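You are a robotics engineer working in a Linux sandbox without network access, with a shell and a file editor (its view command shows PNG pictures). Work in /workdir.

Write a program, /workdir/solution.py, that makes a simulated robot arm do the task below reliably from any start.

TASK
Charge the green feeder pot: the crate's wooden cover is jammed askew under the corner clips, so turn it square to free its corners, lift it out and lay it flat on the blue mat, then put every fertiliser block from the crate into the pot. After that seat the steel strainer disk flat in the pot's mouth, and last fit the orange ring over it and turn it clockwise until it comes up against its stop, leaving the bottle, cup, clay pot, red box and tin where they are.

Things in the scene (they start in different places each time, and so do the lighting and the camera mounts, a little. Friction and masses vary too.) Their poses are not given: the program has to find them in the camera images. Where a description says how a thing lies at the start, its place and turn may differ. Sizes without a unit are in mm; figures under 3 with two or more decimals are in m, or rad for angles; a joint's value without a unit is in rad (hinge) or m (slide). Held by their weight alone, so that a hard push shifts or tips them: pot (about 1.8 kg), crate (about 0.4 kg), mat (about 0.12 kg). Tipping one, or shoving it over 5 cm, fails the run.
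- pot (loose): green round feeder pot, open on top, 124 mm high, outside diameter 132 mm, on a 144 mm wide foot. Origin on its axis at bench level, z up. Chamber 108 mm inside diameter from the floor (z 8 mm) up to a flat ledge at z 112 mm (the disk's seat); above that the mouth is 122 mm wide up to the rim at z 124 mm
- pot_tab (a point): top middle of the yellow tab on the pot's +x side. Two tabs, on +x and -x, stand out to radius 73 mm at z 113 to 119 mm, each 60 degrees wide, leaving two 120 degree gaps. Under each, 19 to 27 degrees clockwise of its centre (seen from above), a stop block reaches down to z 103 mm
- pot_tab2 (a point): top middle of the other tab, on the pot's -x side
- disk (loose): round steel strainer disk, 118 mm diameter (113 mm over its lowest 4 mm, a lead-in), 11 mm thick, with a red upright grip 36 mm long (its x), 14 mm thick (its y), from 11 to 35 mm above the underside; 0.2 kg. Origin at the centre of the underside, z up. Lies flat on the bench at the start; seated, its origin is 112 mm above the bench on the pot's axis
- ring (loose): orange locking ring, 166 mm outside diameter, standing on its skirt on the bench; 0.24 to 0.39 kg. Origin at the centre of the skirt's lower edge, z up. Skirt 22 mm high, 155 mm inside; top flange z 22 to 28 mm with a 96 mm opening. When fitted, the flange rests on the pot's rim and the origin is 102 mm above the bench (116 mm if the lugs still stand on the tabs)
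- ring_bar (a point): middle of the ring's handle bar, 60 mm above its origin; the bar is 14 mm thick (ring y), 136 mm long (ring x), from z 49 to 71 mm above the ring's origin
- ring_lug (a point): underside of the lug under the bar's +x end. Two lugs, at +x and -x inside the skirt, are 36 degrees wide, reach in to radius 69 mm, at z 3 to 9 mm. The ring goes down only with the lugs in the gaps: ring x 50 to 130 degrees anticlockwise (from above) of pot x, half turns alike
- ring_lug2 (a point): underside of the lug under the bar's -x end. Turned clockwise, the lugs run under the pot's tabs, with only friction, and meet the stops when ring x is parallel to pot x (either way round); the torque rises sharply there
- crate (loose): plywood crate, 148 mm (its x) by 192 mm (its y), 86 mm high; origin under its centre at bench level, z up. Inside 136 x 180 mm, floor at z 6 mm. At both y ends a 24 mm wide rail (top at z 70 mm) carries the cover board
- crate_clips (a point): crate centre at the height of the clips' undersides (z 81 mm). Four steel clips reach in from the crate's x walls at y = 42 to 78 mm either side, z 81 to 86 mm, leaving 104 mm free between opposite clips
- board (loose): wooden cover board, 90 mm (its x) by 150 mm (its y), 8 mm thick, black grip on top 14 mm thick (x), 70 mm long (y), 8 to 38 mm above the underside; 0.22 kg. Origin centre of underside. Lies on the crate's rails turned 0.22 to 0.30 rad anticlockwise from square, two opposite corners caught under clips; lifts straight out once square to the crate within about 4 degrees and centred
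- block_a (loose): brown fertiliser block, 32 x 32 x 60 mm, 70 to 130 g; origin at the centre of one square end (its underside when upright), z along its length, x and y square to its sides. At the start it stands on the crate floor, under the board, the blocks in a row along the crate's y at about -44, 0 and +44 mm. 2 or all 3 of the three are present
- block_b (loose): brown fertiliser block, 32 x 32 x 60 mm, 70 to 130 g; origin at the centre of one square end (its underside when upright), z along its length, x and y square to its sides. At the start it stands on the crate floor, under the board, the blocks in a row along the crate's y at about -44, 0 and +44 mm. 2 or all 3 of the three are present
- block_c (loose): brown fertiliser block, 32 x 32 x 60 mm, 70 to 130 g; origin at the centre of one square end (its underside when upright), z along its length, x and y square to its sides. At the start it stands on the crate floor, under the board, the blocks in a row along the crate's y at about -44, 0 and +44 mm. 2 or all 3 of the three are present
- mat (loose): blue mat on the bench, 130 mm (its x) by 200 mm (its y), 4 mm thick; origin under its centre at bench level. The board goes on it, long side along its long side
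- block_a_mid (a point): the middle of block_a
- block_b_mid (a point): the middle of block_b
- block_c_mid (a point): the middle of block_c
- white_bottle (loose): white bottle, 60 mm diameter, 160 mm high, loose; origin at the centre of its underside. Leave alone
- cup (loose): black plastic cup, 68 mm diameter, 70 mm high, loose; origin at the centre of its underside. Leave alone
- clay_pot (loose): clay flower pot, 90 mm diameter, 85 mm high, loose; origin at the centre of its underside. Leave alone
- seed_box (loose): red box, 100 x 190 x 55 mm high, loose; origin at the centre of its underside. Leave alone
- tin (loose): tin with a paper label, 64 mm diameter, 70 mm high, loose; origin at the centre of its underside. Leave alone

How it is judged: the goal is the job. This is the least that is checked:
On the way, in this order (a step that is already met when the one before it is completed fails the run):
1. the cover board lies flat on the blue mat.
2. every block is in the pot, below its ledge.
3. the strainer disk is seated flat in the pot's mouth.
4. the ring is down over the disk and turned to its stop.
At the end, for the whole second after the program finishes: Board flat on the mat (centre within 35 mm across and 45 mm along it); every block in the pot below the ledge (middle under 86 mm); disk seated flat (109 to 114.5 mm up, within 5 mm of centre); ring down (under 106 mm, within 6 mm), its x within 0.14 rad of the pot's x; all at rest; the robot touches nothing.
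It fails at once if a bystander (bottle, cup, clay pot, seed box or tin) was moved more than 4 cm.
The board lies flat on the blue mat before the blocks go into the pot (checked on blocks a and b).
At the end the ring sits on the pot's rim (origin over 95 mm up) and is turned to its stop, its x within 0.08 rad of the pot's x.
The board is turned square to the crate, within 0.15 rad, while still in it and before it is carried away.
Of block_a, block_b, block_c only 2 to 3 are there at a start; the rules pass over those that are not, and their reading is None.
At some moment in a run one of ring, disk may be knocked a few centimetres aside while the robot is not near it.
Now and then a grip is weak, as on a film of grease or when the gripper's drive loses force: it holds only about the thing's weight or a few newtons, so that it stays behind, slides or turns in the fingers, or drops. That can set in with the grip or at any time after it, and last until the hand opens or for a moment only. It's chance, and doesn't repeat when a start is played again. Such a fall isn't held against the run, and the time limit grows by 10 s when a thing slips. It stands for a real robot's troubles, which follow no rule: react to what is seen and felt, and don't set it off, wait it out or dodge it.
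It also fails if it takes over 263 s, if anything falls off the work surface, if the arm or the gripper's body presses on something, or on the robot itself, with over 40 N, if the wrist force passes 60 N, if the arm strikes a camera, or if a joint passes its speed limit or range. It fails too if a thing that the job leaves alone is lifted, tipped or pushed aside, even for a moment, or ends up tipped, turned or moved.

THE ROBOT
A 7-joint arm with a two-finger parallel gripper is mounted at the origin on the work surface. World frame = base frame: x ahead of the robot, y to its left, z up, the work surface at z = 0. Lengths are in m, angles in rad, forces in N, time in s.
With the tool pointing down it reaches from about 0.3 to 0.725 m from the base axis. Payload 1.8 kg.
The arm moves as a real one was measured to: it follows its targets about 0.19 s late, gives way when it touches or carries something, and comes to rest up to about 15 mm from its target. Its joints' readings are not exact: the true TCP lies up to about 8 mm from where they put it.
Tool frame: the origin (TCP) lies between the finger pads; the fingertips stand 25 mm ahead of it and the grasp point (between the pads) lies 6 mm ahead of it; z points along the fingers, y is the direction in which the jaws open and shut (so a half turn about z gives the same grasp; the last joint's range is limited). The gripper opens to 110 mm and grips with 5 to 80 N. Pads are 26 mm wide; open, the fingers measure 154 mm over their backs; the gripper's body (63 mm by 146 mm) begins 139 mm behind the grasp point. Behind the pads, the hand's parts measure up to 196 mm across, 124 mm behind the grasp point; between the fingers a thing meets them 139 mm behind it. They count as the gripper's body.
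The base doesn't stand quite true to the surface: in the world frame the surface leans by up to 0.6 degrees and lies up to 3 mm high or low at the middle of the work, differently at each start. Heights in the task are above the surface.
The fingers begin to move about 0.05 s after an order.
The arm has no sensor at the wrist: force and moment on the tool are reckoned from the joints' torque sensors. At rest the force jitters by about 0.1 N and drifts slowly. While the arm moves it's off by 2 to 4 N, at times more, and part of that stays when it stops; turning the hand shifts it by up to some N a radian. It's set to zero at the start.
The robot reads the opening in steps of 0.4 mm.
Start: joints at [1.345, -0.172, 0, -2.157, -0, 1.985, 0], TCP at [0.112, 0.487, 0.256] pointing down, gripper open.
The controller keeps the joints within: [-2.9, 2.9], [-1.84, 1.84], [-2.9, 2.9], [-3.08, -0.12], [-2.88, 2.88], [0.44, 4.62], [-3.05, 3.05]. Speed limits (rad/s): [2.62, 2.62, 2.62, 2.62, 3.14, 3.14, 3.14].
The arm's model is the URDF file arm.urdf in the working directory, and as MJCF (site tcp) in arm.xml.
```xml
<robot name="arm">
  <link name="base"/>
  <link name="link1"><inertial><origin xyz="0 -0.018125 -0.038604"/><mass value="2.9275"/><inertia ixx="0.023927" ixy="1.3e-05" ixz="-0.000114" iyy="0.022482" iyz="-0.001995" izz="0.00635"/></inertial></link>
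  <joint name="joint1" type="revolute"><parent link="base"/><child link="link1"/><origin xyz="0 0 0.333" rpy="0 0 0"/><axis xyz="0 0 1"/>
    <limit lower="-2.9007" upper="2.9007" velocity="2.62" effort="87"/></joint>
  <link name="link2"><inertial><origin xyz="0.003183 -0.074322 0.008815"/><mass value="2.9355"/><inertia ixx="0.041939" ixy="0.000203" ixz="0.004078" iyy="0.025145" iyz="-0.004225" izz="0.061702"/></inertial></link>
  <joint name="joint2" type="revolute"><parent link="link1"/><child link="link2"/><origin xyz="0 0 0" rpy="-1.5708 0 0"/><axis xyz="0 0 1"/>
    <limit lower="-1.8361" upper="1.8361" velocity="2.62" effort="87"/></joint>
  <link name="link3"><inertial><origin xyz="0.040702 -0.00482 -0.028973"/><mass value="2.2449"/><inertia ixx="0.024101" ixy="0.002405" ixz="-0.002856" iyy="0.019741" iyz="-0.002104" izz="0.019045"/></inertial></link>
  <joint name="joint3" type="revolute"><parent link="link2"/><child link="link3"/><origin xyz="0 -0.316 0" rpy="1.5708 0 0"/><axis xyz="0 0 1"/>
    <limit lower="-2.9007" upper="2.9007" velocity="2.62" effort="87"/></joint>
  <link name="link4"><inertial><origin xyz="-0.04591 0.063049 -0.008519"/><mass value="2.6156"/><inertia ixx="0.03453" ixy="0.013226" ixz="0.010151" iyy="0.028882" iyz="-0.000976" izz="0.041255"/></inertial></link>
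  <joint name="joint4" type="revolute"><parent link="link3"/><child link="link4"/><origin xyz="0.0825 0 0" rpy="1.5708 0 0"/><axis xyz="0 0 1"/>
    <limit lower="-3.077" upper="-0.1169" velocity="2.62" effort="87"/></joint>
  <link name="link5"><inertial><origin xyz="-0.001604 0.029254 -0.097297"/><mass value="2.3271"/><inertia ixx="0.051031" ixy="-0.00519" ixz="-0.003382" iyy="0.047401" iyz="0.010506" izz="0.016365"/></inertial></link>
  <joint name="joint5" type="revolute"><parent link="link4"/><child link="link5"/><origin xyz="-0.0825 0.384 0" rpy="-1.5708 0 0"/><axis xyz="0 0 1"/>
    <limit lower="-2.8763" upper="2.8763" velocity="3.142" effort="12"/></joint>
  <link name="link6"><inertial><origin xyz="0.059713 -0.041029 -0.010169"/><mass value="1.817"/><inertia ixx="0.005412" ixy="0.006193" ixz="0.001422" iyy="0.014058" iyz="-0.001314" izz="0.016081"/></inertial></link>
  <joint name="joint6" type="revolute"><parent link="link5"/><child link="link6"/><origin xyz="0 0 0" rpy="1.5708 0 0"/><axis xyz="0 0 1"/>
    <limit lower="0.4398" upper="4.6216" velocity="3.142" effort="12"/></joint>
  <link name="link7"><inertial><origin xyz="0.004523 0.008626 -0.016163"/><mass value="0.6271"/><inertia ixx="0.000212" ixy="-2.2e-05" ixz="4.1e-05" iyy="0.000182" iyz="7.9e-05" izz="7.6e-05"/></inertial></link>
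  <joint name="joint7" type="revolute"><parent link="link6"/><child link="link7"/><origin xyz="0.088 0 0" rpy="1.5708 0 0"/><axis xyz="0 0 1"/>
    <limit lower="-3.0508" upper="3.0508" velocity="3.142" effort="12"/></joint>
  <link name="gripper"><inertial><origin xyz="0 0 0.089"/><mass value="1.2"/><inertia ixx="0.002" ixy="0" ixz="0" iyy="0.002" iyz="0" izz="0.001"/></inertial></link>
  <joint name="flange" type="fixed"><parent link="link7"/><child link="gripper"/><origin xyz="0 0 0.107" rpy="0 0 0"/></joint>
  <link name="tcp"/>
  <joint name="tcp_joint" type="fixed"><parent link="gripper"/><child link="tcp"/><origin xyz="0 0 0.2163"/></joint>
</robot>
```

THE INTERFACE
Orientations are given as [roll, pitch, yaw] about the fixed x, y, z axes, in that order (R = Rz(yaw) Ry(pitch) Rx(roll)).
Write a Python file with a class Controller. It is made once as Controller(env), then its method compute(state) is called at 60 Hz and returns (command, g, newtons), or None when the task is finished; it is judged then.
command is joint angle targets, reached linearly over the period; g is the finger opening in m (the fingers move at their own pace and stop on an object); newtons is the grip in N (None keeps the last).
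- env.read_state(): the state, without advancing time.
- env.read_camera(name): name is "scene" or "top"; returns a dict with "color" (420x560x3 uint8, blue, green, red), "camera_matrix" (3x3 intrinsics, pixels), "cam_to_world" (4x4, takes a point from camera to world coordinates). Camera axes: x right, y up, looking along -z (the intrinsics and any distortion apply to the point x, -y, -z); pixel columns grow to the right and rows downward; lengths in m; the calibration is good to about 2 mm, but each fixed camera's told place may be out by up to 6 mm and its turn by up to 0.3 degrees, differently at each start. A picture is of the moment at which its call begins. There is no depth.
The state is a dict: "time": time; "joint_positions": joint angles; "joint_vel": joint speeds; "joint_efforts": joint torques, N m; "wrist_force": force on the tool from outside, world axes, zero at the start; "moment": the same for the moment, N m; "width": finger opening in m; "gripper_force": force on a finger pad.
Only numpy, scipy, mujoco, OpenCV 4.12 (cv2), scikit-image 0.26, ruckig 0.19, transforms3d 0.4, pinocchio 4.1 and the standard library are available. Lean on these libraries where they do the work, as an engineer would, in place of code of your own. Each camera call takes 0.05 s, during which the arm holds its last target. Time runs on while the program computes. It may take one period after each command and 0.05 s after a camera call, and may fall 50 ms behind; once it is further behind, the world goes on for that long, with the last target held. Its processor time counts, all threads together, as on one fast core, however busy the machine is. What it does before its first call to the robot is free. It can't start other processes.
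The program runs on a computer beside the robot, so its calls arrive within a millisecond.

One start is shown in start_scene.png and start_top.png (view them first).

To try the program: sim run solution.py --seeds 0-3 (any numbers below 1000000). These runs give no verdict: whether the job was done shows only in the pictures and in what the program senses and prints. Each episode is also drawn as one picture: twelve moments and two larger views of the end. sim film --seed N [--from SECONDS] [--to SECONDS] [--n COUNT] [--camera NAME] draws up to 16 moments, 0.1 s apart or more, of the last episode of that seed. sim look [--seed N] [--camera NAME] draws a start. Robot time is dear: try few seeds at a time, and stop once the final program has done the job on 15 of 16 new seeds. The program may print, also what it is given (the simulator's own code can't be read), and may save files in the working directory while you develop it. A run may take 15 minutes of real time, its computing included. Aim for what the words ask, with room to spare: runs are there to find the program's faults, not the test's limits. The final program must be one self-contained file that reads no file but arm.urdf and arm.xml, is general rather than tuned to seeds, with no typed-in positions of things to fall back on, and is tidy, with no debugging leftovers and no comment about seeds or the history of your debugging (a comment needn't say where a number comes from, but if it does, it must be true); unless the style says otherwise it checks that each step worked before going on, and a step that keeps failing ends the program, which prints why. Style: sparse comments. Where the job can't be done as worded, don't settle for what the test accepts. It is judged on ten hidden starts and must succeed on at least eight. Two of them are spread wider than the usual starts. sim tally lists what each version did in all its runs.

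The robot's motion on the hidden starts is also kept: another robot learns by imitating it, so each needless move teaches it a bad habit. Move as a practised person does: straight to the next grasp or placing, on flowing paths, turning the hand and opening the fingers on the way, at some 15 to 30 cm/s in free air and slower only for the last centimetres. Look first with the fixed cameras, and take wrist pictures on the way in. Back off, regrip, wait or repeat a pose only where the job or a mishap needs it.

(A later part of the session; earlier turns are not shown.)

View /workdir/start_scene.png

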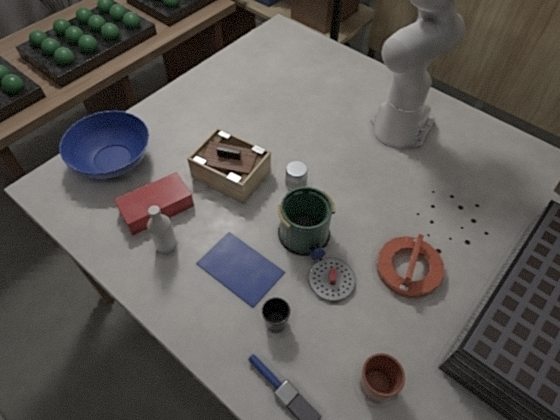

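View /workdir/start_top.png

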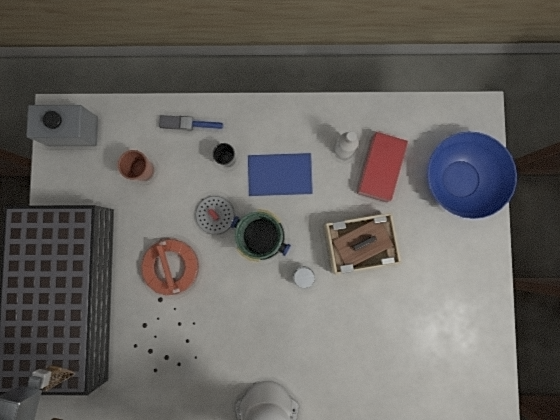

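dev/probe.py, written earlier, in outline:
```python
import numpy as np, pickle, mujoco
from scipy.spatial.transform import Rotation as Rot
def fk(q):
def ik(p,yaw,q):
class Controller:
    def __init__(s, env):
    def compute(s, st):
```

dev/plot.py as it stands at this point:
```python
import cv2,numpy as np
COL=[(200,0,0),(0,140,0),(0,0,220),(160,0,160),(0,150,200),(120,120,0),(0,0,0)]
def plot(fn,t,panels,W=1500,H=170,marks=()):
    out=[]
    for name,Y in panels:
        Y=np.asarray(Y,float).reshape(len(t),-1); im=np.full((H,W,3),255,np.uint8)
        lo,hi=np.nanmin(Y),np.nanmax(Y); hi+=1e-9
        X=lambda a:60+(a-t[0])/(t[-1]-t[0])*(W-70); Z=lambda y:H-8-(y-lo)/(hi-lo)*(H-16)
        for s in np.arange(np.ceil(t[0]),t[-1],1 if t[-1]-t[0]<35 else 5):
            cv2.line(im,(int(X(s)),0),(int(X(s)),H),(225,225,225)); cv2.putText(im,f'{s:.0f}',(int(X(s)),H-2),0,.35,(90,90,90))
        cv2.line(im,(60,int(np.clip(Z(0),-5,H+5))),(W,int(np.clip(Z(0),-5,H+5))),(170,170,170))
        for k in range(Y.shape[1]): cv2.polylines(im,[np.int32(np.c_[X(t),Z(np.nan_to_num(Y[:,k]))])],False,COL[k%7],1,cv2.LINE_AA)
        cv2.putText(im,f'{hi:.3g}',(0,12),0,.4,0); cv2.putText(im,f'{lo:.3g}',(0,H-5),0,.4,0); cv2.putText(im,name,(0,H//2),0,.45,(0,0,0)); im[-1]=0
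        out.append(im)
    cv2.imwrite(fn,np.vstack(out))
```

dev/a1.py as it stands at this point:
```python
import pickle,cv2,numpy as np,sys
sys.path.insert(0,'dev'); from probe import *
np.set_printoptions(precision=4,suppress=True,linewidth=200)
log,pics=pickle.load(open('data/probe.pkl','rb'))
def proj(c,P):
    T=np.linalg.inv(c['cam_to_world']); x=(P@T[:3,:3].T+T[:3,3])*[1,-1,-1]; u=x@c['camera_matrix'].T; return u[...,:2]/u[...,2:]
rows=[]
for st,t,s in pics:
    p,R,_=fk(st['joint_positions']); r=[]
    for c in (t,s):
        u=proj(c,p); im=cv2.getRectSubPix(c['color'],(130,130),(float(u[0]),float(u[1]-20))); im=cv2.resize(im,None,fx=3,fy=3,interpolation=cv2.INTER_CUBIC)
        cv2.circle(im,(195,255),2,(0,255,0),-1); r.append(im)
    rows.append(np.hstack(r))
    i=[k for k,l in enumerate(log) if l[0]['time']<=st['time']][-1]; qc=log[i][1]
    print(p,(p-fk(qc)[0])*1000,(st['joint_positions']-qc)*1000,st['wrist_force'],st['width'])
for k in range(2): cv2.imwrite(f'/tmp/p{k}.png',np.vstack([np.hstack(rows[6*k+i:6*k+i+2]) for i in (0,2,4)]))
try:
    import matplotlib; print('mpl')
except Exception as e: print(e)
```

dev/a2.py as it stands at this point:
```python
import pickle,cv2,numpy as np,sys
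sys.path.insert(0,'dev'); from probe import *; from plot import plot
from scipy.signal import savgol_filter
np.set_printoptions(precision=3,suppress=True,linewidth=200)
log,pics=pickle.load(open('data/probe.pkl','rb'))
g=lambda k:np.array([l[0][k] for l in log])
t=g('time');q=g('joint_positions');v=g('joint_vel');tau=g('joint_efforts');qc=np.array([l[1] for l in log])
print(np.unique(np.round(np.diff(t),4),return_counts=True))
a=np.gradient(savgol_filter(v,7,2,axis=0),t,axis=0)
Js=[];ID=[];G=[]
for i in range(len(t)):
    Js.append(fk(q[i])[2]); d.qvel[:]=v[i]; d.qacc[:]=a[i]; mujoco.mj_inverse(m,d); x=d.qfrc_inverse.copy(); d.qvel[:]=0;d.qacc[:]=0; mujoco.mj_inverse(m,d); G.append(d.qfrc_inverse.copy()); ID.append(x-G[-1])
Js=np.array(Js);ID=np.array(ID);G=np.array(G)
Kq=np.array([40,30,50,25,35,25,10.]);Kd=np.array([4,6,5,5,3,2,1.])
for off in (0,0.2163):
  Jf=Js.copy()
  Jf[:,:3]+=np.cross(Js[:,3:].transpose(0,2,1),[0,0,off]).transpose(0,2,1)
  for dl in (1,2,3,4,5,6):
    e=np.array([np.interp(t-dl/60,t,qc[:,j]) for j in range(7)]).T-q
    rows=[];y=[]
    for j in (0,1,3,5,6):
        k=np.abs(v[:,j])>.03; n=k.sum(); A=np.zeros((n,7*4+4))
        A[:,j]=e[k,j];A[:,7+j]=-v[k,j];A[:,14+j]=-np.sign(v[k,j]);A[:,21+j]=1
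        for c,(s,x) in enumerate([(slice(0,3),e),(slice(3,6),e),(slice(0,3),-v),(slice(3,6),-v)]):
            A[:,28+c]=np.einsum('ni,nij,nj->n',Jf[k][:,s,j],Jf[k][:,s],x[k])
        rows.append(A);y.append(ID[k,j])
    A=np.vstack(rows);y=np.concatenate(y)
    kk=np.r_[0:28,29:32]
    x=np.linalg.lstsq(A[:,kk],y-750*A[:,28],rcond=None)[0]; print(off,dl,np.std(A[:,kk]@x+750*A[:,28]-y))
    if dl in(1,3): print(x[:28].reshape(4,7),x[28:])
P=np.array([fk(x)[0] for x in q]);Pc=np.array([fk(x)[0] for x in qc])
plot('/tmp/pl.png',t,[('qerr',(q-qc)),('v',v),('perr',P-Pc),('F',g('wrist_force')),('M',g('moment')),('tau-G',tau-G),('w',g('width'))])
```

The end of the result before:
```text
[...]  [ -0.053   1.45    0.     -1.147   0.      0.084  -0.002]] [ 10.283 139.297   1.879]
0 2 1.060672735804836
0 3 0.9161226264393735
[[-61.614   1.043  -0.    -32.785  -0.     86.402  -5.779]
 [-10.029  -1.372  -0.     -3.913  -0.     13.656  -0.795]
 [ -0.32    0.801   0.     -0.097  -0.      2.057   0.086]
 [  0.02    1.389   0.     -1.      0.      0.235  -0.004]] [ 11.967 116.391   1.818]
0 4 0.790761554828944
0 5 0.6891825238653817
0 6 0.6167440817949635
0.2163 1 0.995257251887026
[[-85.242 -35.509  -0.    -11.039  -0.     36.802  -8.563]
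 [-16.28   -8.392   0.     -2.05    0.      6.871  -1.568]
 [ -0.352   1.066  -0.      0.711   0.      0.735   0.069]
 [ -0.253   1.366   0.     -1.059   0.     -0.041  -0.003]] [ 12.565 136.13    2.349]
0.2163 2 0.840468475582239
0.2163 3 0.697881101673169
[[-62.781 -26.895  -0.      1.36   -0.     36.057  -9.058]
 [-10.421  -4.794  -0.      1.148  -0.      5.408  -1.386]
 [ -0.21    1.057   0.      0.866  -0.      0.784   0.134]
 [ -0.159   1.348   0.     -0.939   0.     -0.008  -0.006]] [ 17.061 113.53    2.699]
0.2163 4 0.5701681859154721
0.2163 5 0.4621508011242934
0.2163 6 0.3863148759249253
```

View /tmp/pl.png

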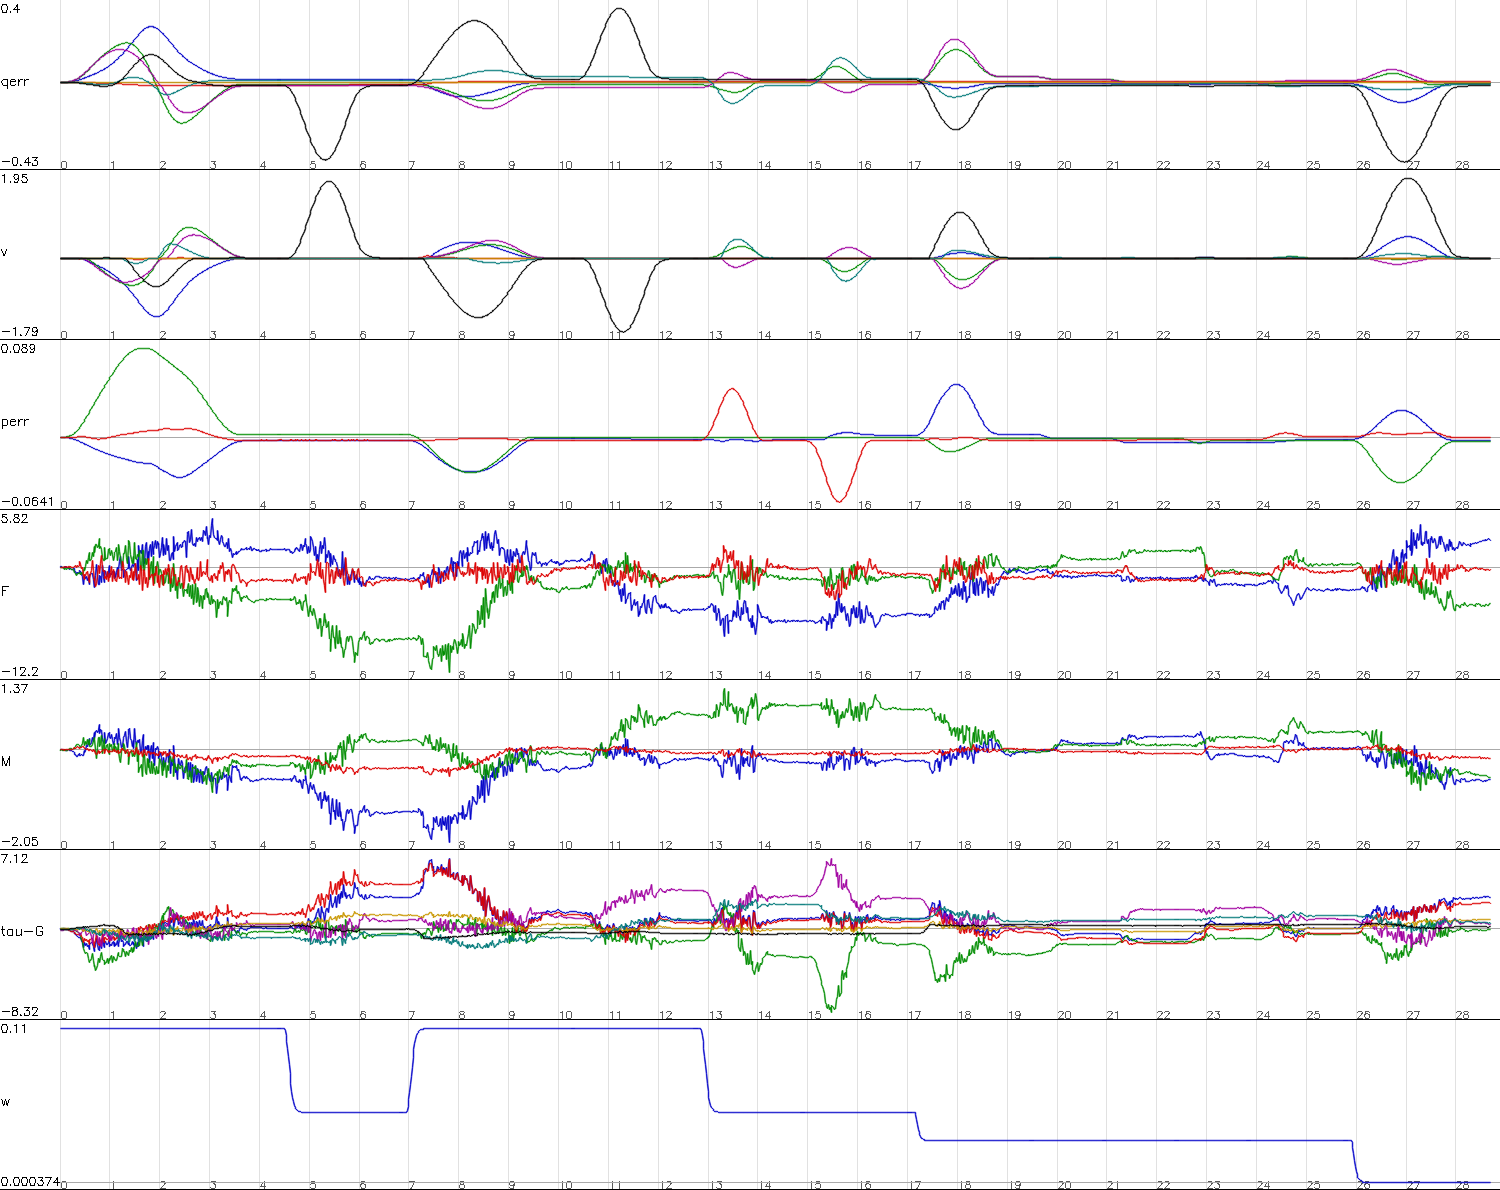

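```bash
cd /workdir; cat > dev/a3.py <<'E'
import pickle,cv2,numpy as np,sys
sys.path.insert(0,'dev'); from probe import *; from plot import plot
from scipy.signal import savgol_filter, lfilter
from scipy.optimize import least_squares
np.set_printoptions(precision=3,suppress=True,linewidth=200)
log,pics=pickle.load(open('data/probe.pkl','rb'))
g=lambda k:np.array([l[0][k] for l in log])
t=g('time');q=g('joint_positions');v=g('joint_vel');qc=np.array([l[1] for l in log])
a=np.gradient(savgol_filter(v,7,2,axis=0),t,axis=0)
Js=[];ID=[];G=[]
for i in range(len(t)):
    Js.append(fk(q[i])[2]); d.qvel[:]=v[i]; d.qacc[:]=a[i]; mujoco.mj_inverse(m,d); x=d.qfrc_inverse.copy(); d.qvel[:]=0;d.qacc[:]=0; mujoco.mj_inverse(m,d); G.append(d.qfrc_inverse.copy()); ID.append(x-G[-1])
Js=np.array(Js);ID=np.array(ID);G=np.array(G)
mask=np.abs(v)>.015
tt=np.arange(0,t[-1],.002)
def res(x,full=False):
    Kq,Kd,Fc,b=x[:7],x[7:14],x[14:21],x[21:28]; kx,kr,dx,dr,dl,tf,off,gm=x[28:]
    Jf=Js.copy(); Jf[:,:3]+=np.cross(Js[:,3:].transpose(0,2,1),[0,0,off]).transpose(0,2,1)
    al=np.exp(-.002/tf)
    u=np.array([np.interp(t-dl,tt,qc[0,j]+lfilter([1-al],[1,-al],np.interp(tt,t+1/60,qc[:,j])-qc[0,j])) for j in range(7)]).T
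    e=u-q
    w=np.einsum('nij,nj->ni',Jf,e)*np.repeat([kx,kr],3)-np.einsum('nij,nj->ni',Jf,v)*np.repeat([dx,dr],3)
    tau=Kq*e-Kd*v+np.einsum('nij,ni->nj',Jf,w)-ID+b+gm*Js[:,2]
    if full: return tau
    r=(tau-Fc*np.sign(v))*mask
    return np.r_[r.ravel()/np.sqrt(kx/750),(x[:14]-x0[:14])/x0[:14]*.3,b*.5]
x0=np.r_[40,30,50,25,35,25,10,4,6,5,5,3,2,1,[.5]*7,[0]*7,750,15,37,2,.03,.03,.2,0]
r=least_squares(res,x0,x_scale=np.abs(x0)+.01,loss='soft_l1',f_scale=.1); x=r.x
print(x[:28].reshape(4,7),x[28:],np.std(r.fun))
T=res(x,True); plot('/tmp/pl.png',t,[(str(j),np.c_[T[:,j],x[14+j]*np.sign(v[:,j])*mask[:,j]]) for j in range(7)])
E
python dev/a3.py
```

View /tmp/pl.png

```text
[[30.754 29.789 61.431 24.133 35.    16.383 -1.105]
 [ 3.607  7.162  5.399  4.995  3.     1.226 -0.071]
 [ 0.665  1.17   0.391  0.975  0.499  0.424  0.188]
 [ 0.07   0.12  -0.206  0.418  0.     0.149 -0.01 ]] [392.662  12.767  33.514   1.46    0.005   0.075   0.234  -1.766] 0.07190953008167568
/workdir/dev/a3.py:26: RuntimeWarning: invalid value encountered in sqrt
  return np.r_[r.ravel()/np.sqrt(kx/750),(x[:14]-x0[:14])/x0[:14]*.3,b*.5]
```

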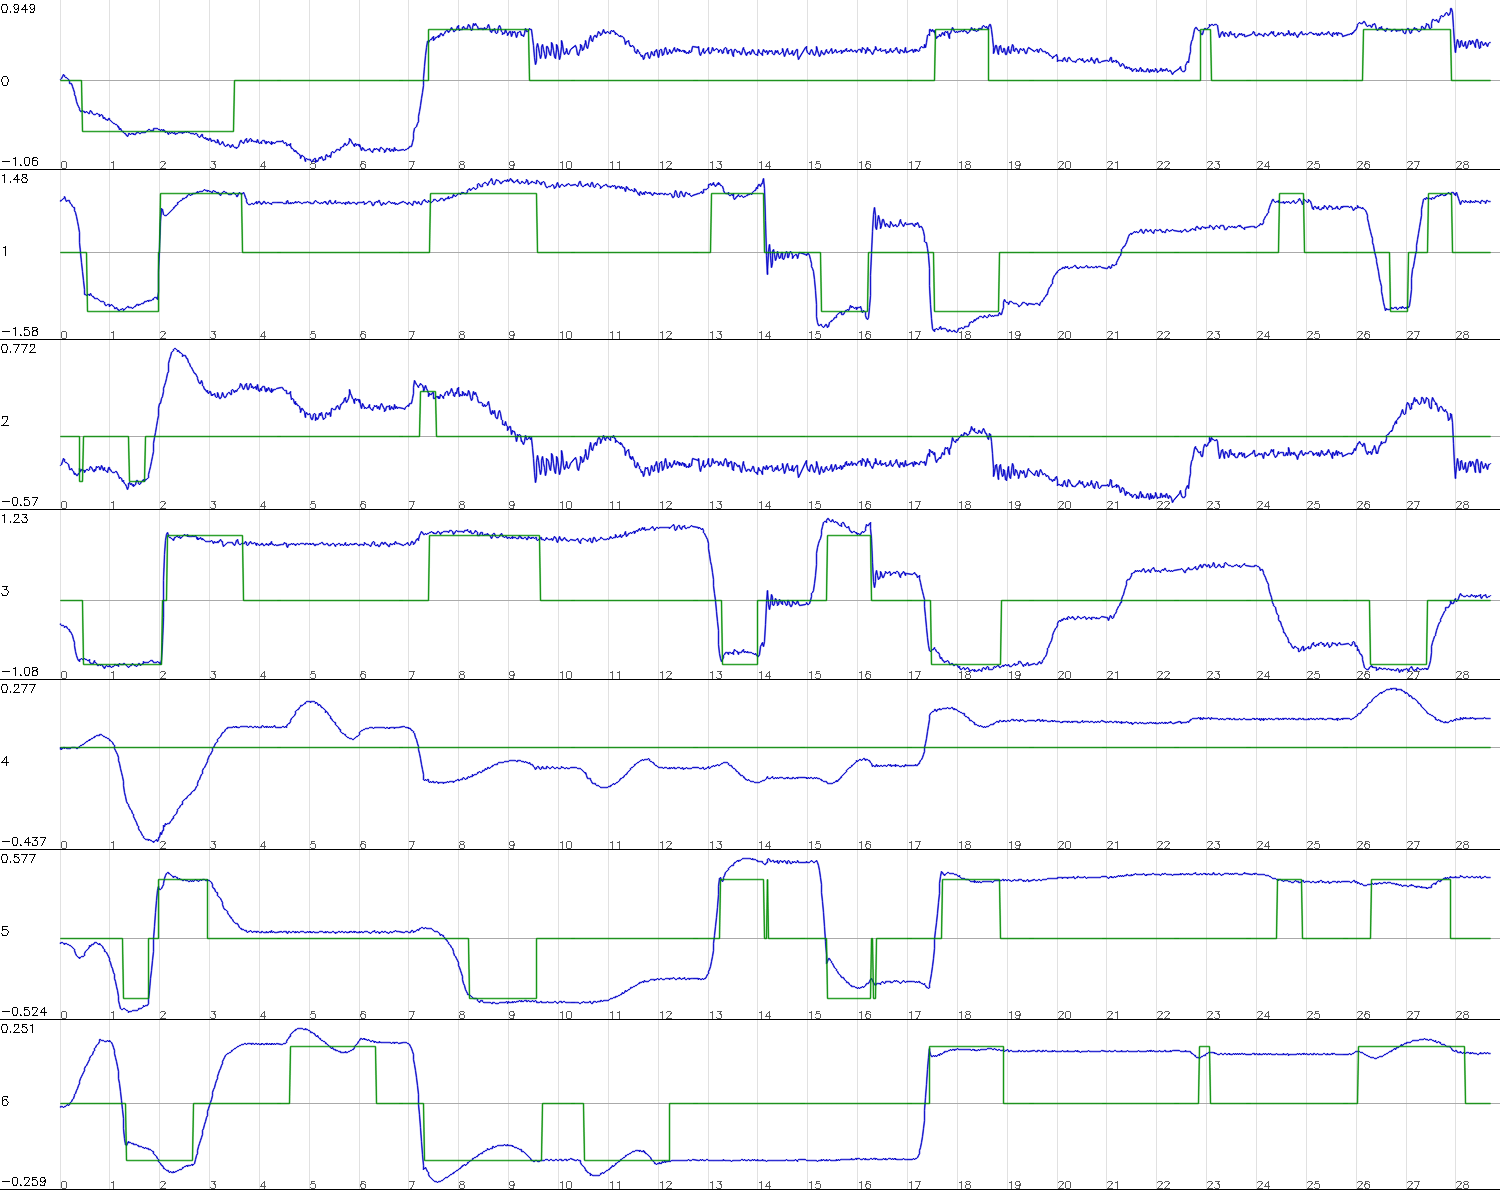

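```bash
cd /workdir; cat >> dev/a3.py <<'E'
x1=x0.copy(); x1[28]=400; x1[34]=.2163
for free in ([*range(14,28),32,33,35],[*range(14,28),32,33,34,35]):
    def f(y):
        x=x1.copy(); x[free]=y; return res(x)
    r=least_squares(f,x1[free],x_scale=np.abs(x1[free])+.01,loss='soft_l1',f_scale=.1); print(r.x,np.std(r.fun))
for dl in (0,.02,.04,.06,.075):
    free=[*range(14,28),33,35]; x1[32]=dl
    r=least_squares(f,x1[free],x_scale=np.abs(x1[free])+.01,loss='soft_l1',f_scale=.1); print(dl,r.x[-2:],np.std(r.fun))
E
python dev/a3.py 2>/dev/null
cat > dev/armsim.py <<'E'
import numpy as np, mujoco
from collections import deque
Kq=np.array([40,30,50,25,35,25,10.]);Kd=np.array([4,6,5,5,3,2,1.]);Kx=np.repeat([400,15.],3);Dx=np.repeat([37,2.],3)
class Arm:
    def __init__(s,q,fr=1.,dl=.01,tf=.07,load=-1.8):
        s.m=m=mujoco.MjModel.from_xml_path('/workdir/arm.xml'); m.opt.timestep=1/600; m.opt.gravity[:]=0; m.opt.noslip_iterations=5
        m.dof_frictionloss[:]=np.array([.7,1.2,.7,1.0,.5,.5,.4])*fr; m.dof_solimp[:,:2]=.99; m.dof_solref[:,0]=.005
        s.d=mujoco.MjData(m); s.d.qpos[:]=q; mujoco.mj_forward(m,s.d); s.last=q.copy(); s.u=q.copy(); s.buf=deque([q.copy()]*int(dl*600)); s.tf=tf; s.load=load
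    def step(s,c):
        m,d=s.m,s.d; J=np.zeros((6,7)); Jt=np.zeros((3,7))
        for i in range(1,11):
            s.buf.append(s.last+(c-s.last)*i/10); s.u+=(s.buf.popleft()-s.u)*(1-np.exp(-1/600/s.tf))
            mujoco.mj_jacBody(m,d,J[:3],J[3:],m.nbody-1); e=s.u-d.qpos
            d.qfrc_applied[:]=Kq*e-Kd*d.qvel+J.T@(Kx*(J@e)-Dx*(J@d.qvel))+J[2]*s.load+d.qfrc_bias
            mujoco.mj_step(m,d)
        s.last=c.copy(); return d.qpos.copy(),d.qvel.copy()
if __name__=='__main__':
    import pickle; np.set_printoptions(precision=1,suppress=True)
    log,_=pickle.load(open('data/probe.pkl','rb'))
    for dl,tf in((.01,.07),(.04,.04),(.07,.01)):
        a=Arm(log[0][0]['joint_positions'],dl=dl,tf=tf); E=[]
        for (st,c),(nx,_) in zip(log,log[1:]):
            for k in range(round((nx['time']-st['time'])*60)): q,v=a.step(c)
            E.append(q-nx['joint_positions'])
        print(np.std(E,0)*1000,np.abs(E).max(0)*1000)
E
python dev/armsim.py
```

```text
[[30.754 29.789 61.431 24.133 35.    16.383 -1.105]
 [ 3.607  7.162  5.399  4.995  3.     1.226 -0.071]
 [ 0.665  1.17   0.391  0.975  0.499  0.424  0.188]
 [ 0.07   0.12  -0.206  0.418  0.     0.149 -0.01 ]] [392.662  12.767  33.514   1.46    0.005   0.075   0.234  -1.766] 0.07190953008167568
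[ 0.9    1.392  0.147  1.057  0.5    0.654  0.466  0.18   0.471 -0.254  0.179 -0.     0.144 -0.024  0.026  0.051 -1.237] 0.13544977813621392
[ 0.891  1.338  0.12   1.086  0.526  0.657  0.456  0.178  0.373 -0.27   0.248 -0.     0.166 -0.024  0.025  0.052  0.201 -1.389] 0.13108101111117176
0 [ 0.078 -1.469] 0.14076572550365507
0.02 [ 0.057 -1.326] 0.1342103823549431
0.04 [ 0.037 -1.161] 0.14006803625564665
0.06 [ 0.016 -1.226] 0.14642089064241015
0.075 [ 0.   -1.26] 0.14795344067043836
[7.  3.6 8.  3.3 0.  3.4 2.9] [15.9 16.7 18.6 21.6  0.   9.3  9.5]
[7.3 4.1 8.  3.6 0.  3.5 1.9] [18.1 18.7 18.6 22.4  0.   9.3  9.2]
[7.4 4.3 8.  3.8 0.  3.6 2. ] [19.4 20.  18.6 23.   0.   9.3 10.1]
```

```bash
cd /workdir; cat > dev/z.py <<'E'
import pickle,cv2,numpy as np
from scipy import ndimage as ni
def proj(c,P):
    T=np.linalg.inv(c['cam_to_world']); x=(np.asarray(P)@T[:3,:3].T+T[:3,3])*[1,-1,-1]; u=x@c['camera_matrix'].T; return u[...,:2]/u[...,2:]
def back(c,u,z):
    T=c['cam_to_world']; r=T[:3,:3]@(np.linalg.inv(c['camera_matrix'])@[*u,1]*[1,-1,-1]); return T[:3,3]+r*(z-T[2,3])/r[2]
pos={0:dict(pot=(298,232),disk=(187,245),ring=(187,181),crate=(384,221)),6:dict(pot=(278,242),disk=(183,207),ring=(155,285),crate=(390,275)),8:dict(pot=(247,228),disk=(185,277),ring=(189,201),crate=(394,266)),13:dict(pot=(245,220),disk=(159,271),ring=(191,196),crate=(409,235))}
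for name,ob in (('a',('pot','disk')),('b',('ring','crate'))):
  rows=[]
  for s,p in pos.items():
    D=pickle.load(open(f'data/s{s}.pkl','rb')); r=[]
    for o in ob:
        P=back(D['top'][0],p[o],dict(pot=.07,disk=.01,ring=.03,crate=.06)[o])
        for n in('top','scene'):
            S=dict(pot=90,disk=60,ring=80,crate=100)[o]
            u=np.round(proj(D[n][0],P))+.5; im=cv2.getRectSubPix(D[n][0]['color'],(S,S),tuple(map(float,u))); r.append(cv2.resize(cv2.convertScaleAbs(im,alpha=1.3),(420,420),interpolation=cv2.INTER_CUBIC))
    rows.append(np.hstack(r))
  cv2.imwrite(f'/tmp/z{name}.png',np.vstack(rows))
a=np.array([c['color'] for c in D['scene']],float); print(a.std(0,ddof=1).mean((0,1)), a.mean((1,2,3)))
E
python dev/z.py
```

View /tmp/za.png

View /tmp/zb.png

```text
[2.31888705 2.32413443 2.31857008] [101.42651927 101.42951105 101.42716128]
```

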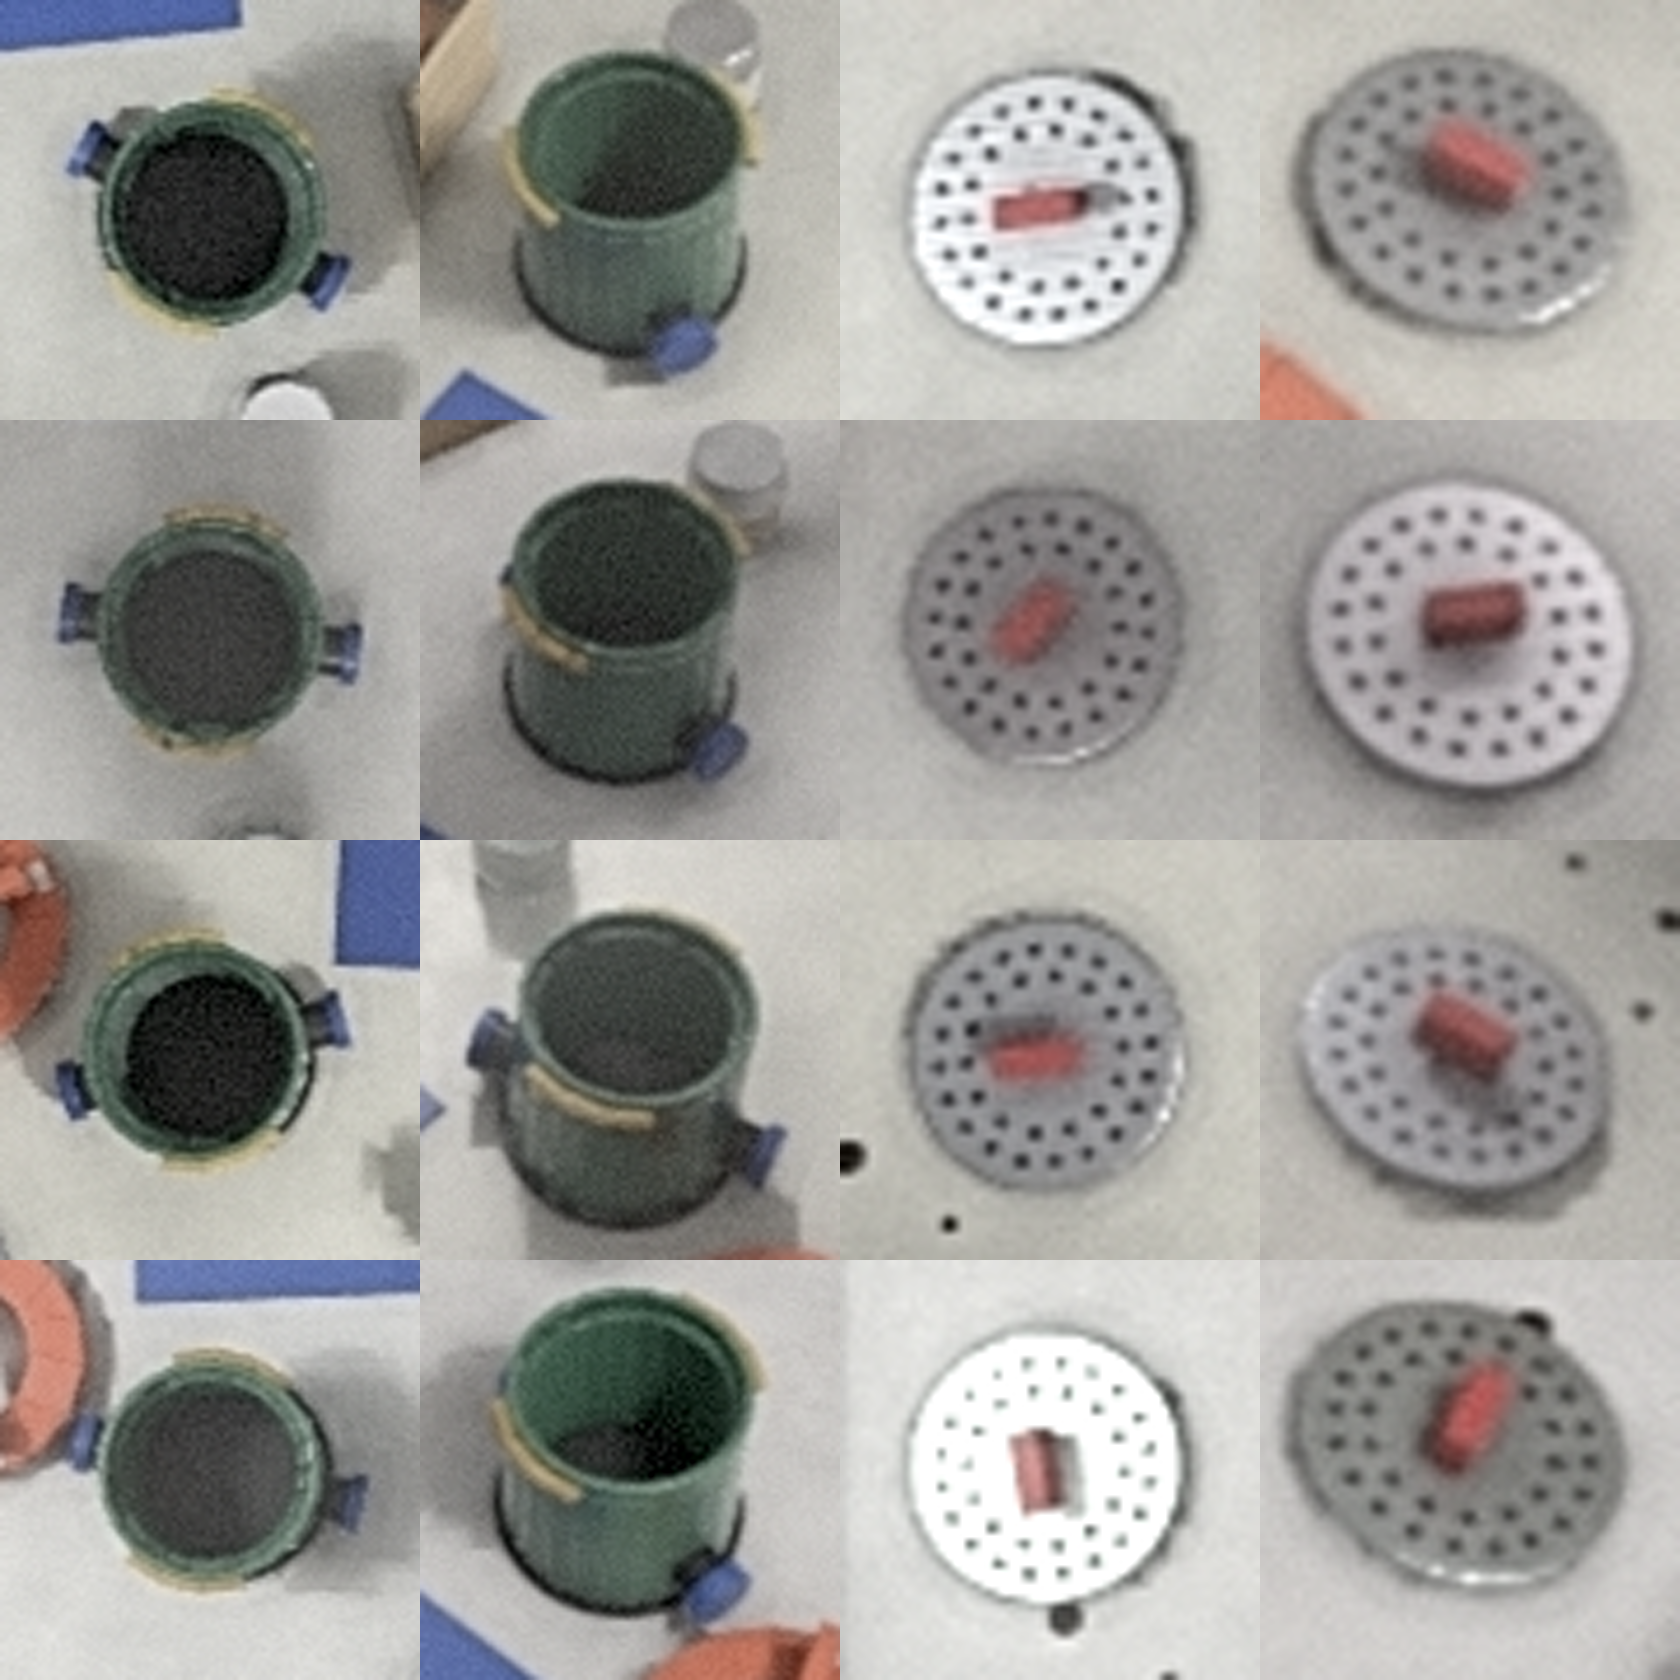

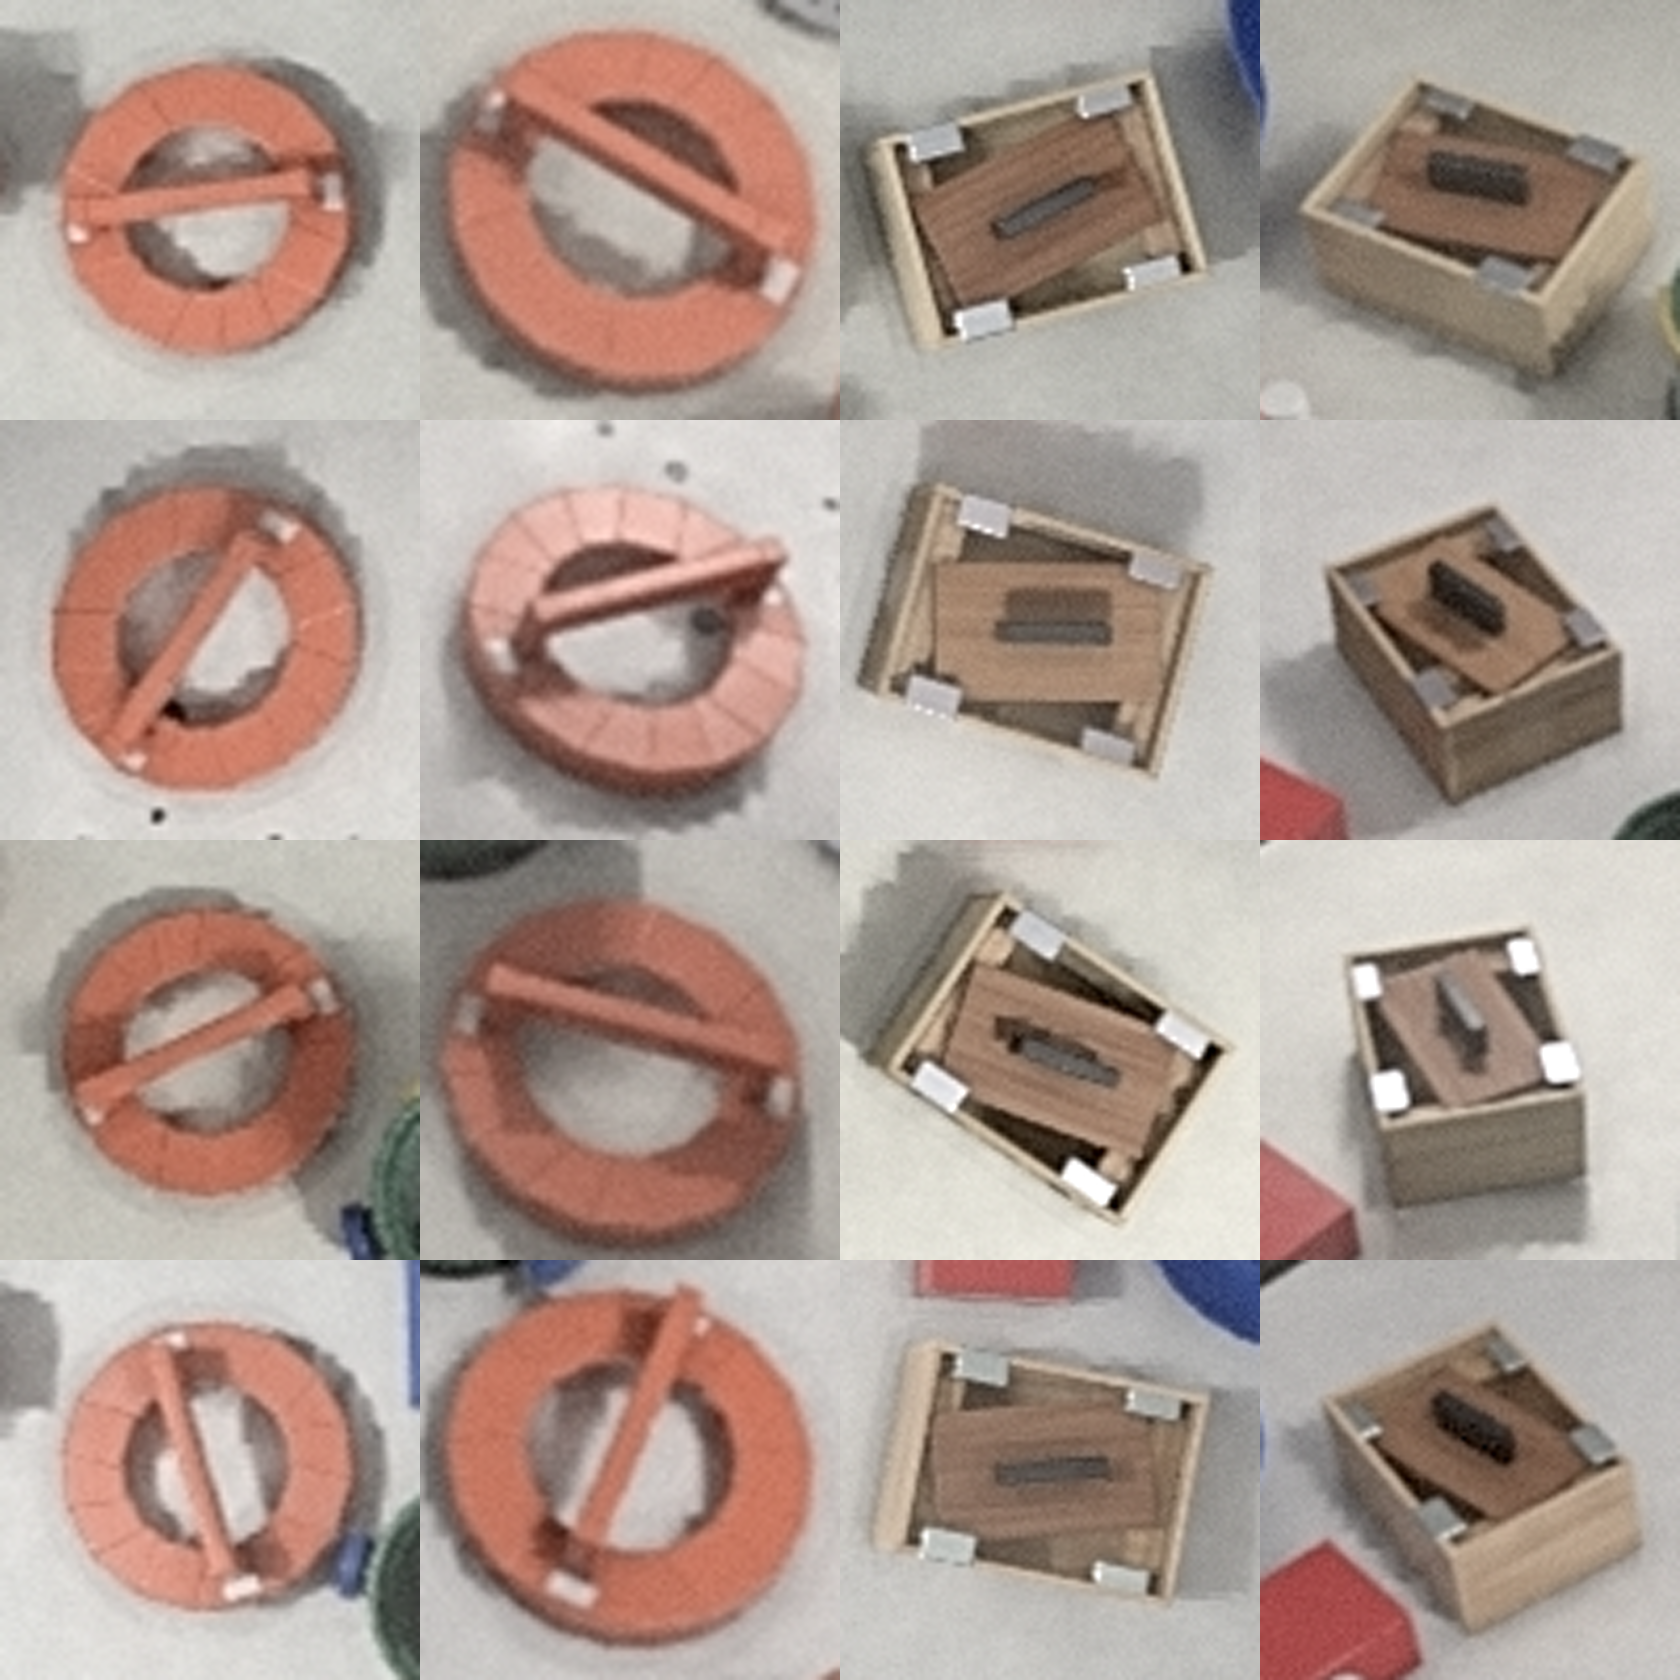

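```bash
cd /workdir; python -c "
import mujoco; print(mujoco.__version__); print(mujoco.mj_multiRay.__doc__)"
cat > dev/rect.py <<'E'
exec(open('dev/z.py').read().split("for name,ob")[0])
rows=[]
for s,p in pos.items():
    D=pickle.load(open(f'data/s{s}.pkl','rb')); c=D['top'][0]; img=np.mean([k['color'] for k in D['top']],0).astype(np.float32)
    P=back(c,p['disk'],.011); g=np.arange(-70,70,.35)/1000; X,Y=np.meshgrid(g,-g)
    u=proj(c,np.dstack([X+P[0],Y+P[1],X*0+.011])).astype(np.float32); r=cv2.remap(img,u[...,0],u[...,1],cv2.INTER_CUBIC)
    L=r.mean(2); dog=cv2.GaussianBlur(L,(0,0),14)-cv2.GaussianBlur(L,(0,0),5); pk=(dog==ni.maximum_filter(dog,21))&(dog>.35*dog.max())
    q=np.c_[X[pk],Y[pk]]*1000; rr=np.hypot(*q.T); o=q[(rr>41)&(rr<53)]
    cen=np.linalg.lstsq(np.c_[2*o,np.ones(len(o))],(o**2).sum(1),rcond=None)[0][:2]; q-=cen; rr=np.hypot(*q.T); a=np.arctan2(q[:,1],q[:,0])
    red=(r[...,2]-r[...,1])>40; w=np.linalg.eigh(np.cov(X[red],Y[red]))[1][:,1]; ya=np.arctan2(w[1],w[0])
    for lo,hi,n in((41,53,18),(28,41,12)):
        k=(rr>lo)&(rr<hi); z=np.exp(1j*n*(a[k]-ya)).mean(); print(s,k.sum(),np.median(rr[k]).round(2),abs(z).round(2),np.degrees(np.angle(z)/n).round(1))
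E
python dev/rect.py
```

```text
3.10.0
mj_multiRay(m: mujoco._structs.MjModel, d: mujoco._structs.MjData, pnt: typing.Annotated[numpy.typing.NDArray[numpy.float64], "[3, 1]"], vec: typing.Annotated[numpy.typing.NDArray[numpy.float64], "[m, 1]"], geomgroup: typing.Annotated[numpy.typing.NDArray[numpy.uint8], "[6, 1]"] | None, flg_static: bool, bodyexclude: typing.SupportsInt | typing.SupportsIndex, geomid: typing.Annotated[numpy.typing.NDArray[numpy.int32], "[m, 1]", "flags.writeable"], dist: typing.Annotated[numpy.typing.NDArray[numpy.float64], "[m, 1]", "flags.writeable"], normal: typing.Annotated[numpy.typing.NDArray[numpy.float64], "[m, 1]", "flags.writeable"] | None, nray: typing.SupportsInt | typing.SupportsIndex, cutoff: typing.SupportsFloat | typing.SupportsIndex) -> None

Intersect multiple rays emanating from a single point, compute normals if given. Similar semantics to mj_ray, but vec, normal and dist are arrays. Geoms further than cutoff are ignored.

0 20 46.38 0.01 -6.6
0 14 34.07 0.02 10.4
6 20 46.02 0.0 -6.9
6 14 33.91 0.01 -12.0
8 20 46.11 0.01 3.2
8 14 34.0 0.01 -3.3
13 20 46.2 0.02 -4.6
13 14 34.17 0.01 -9.0
```

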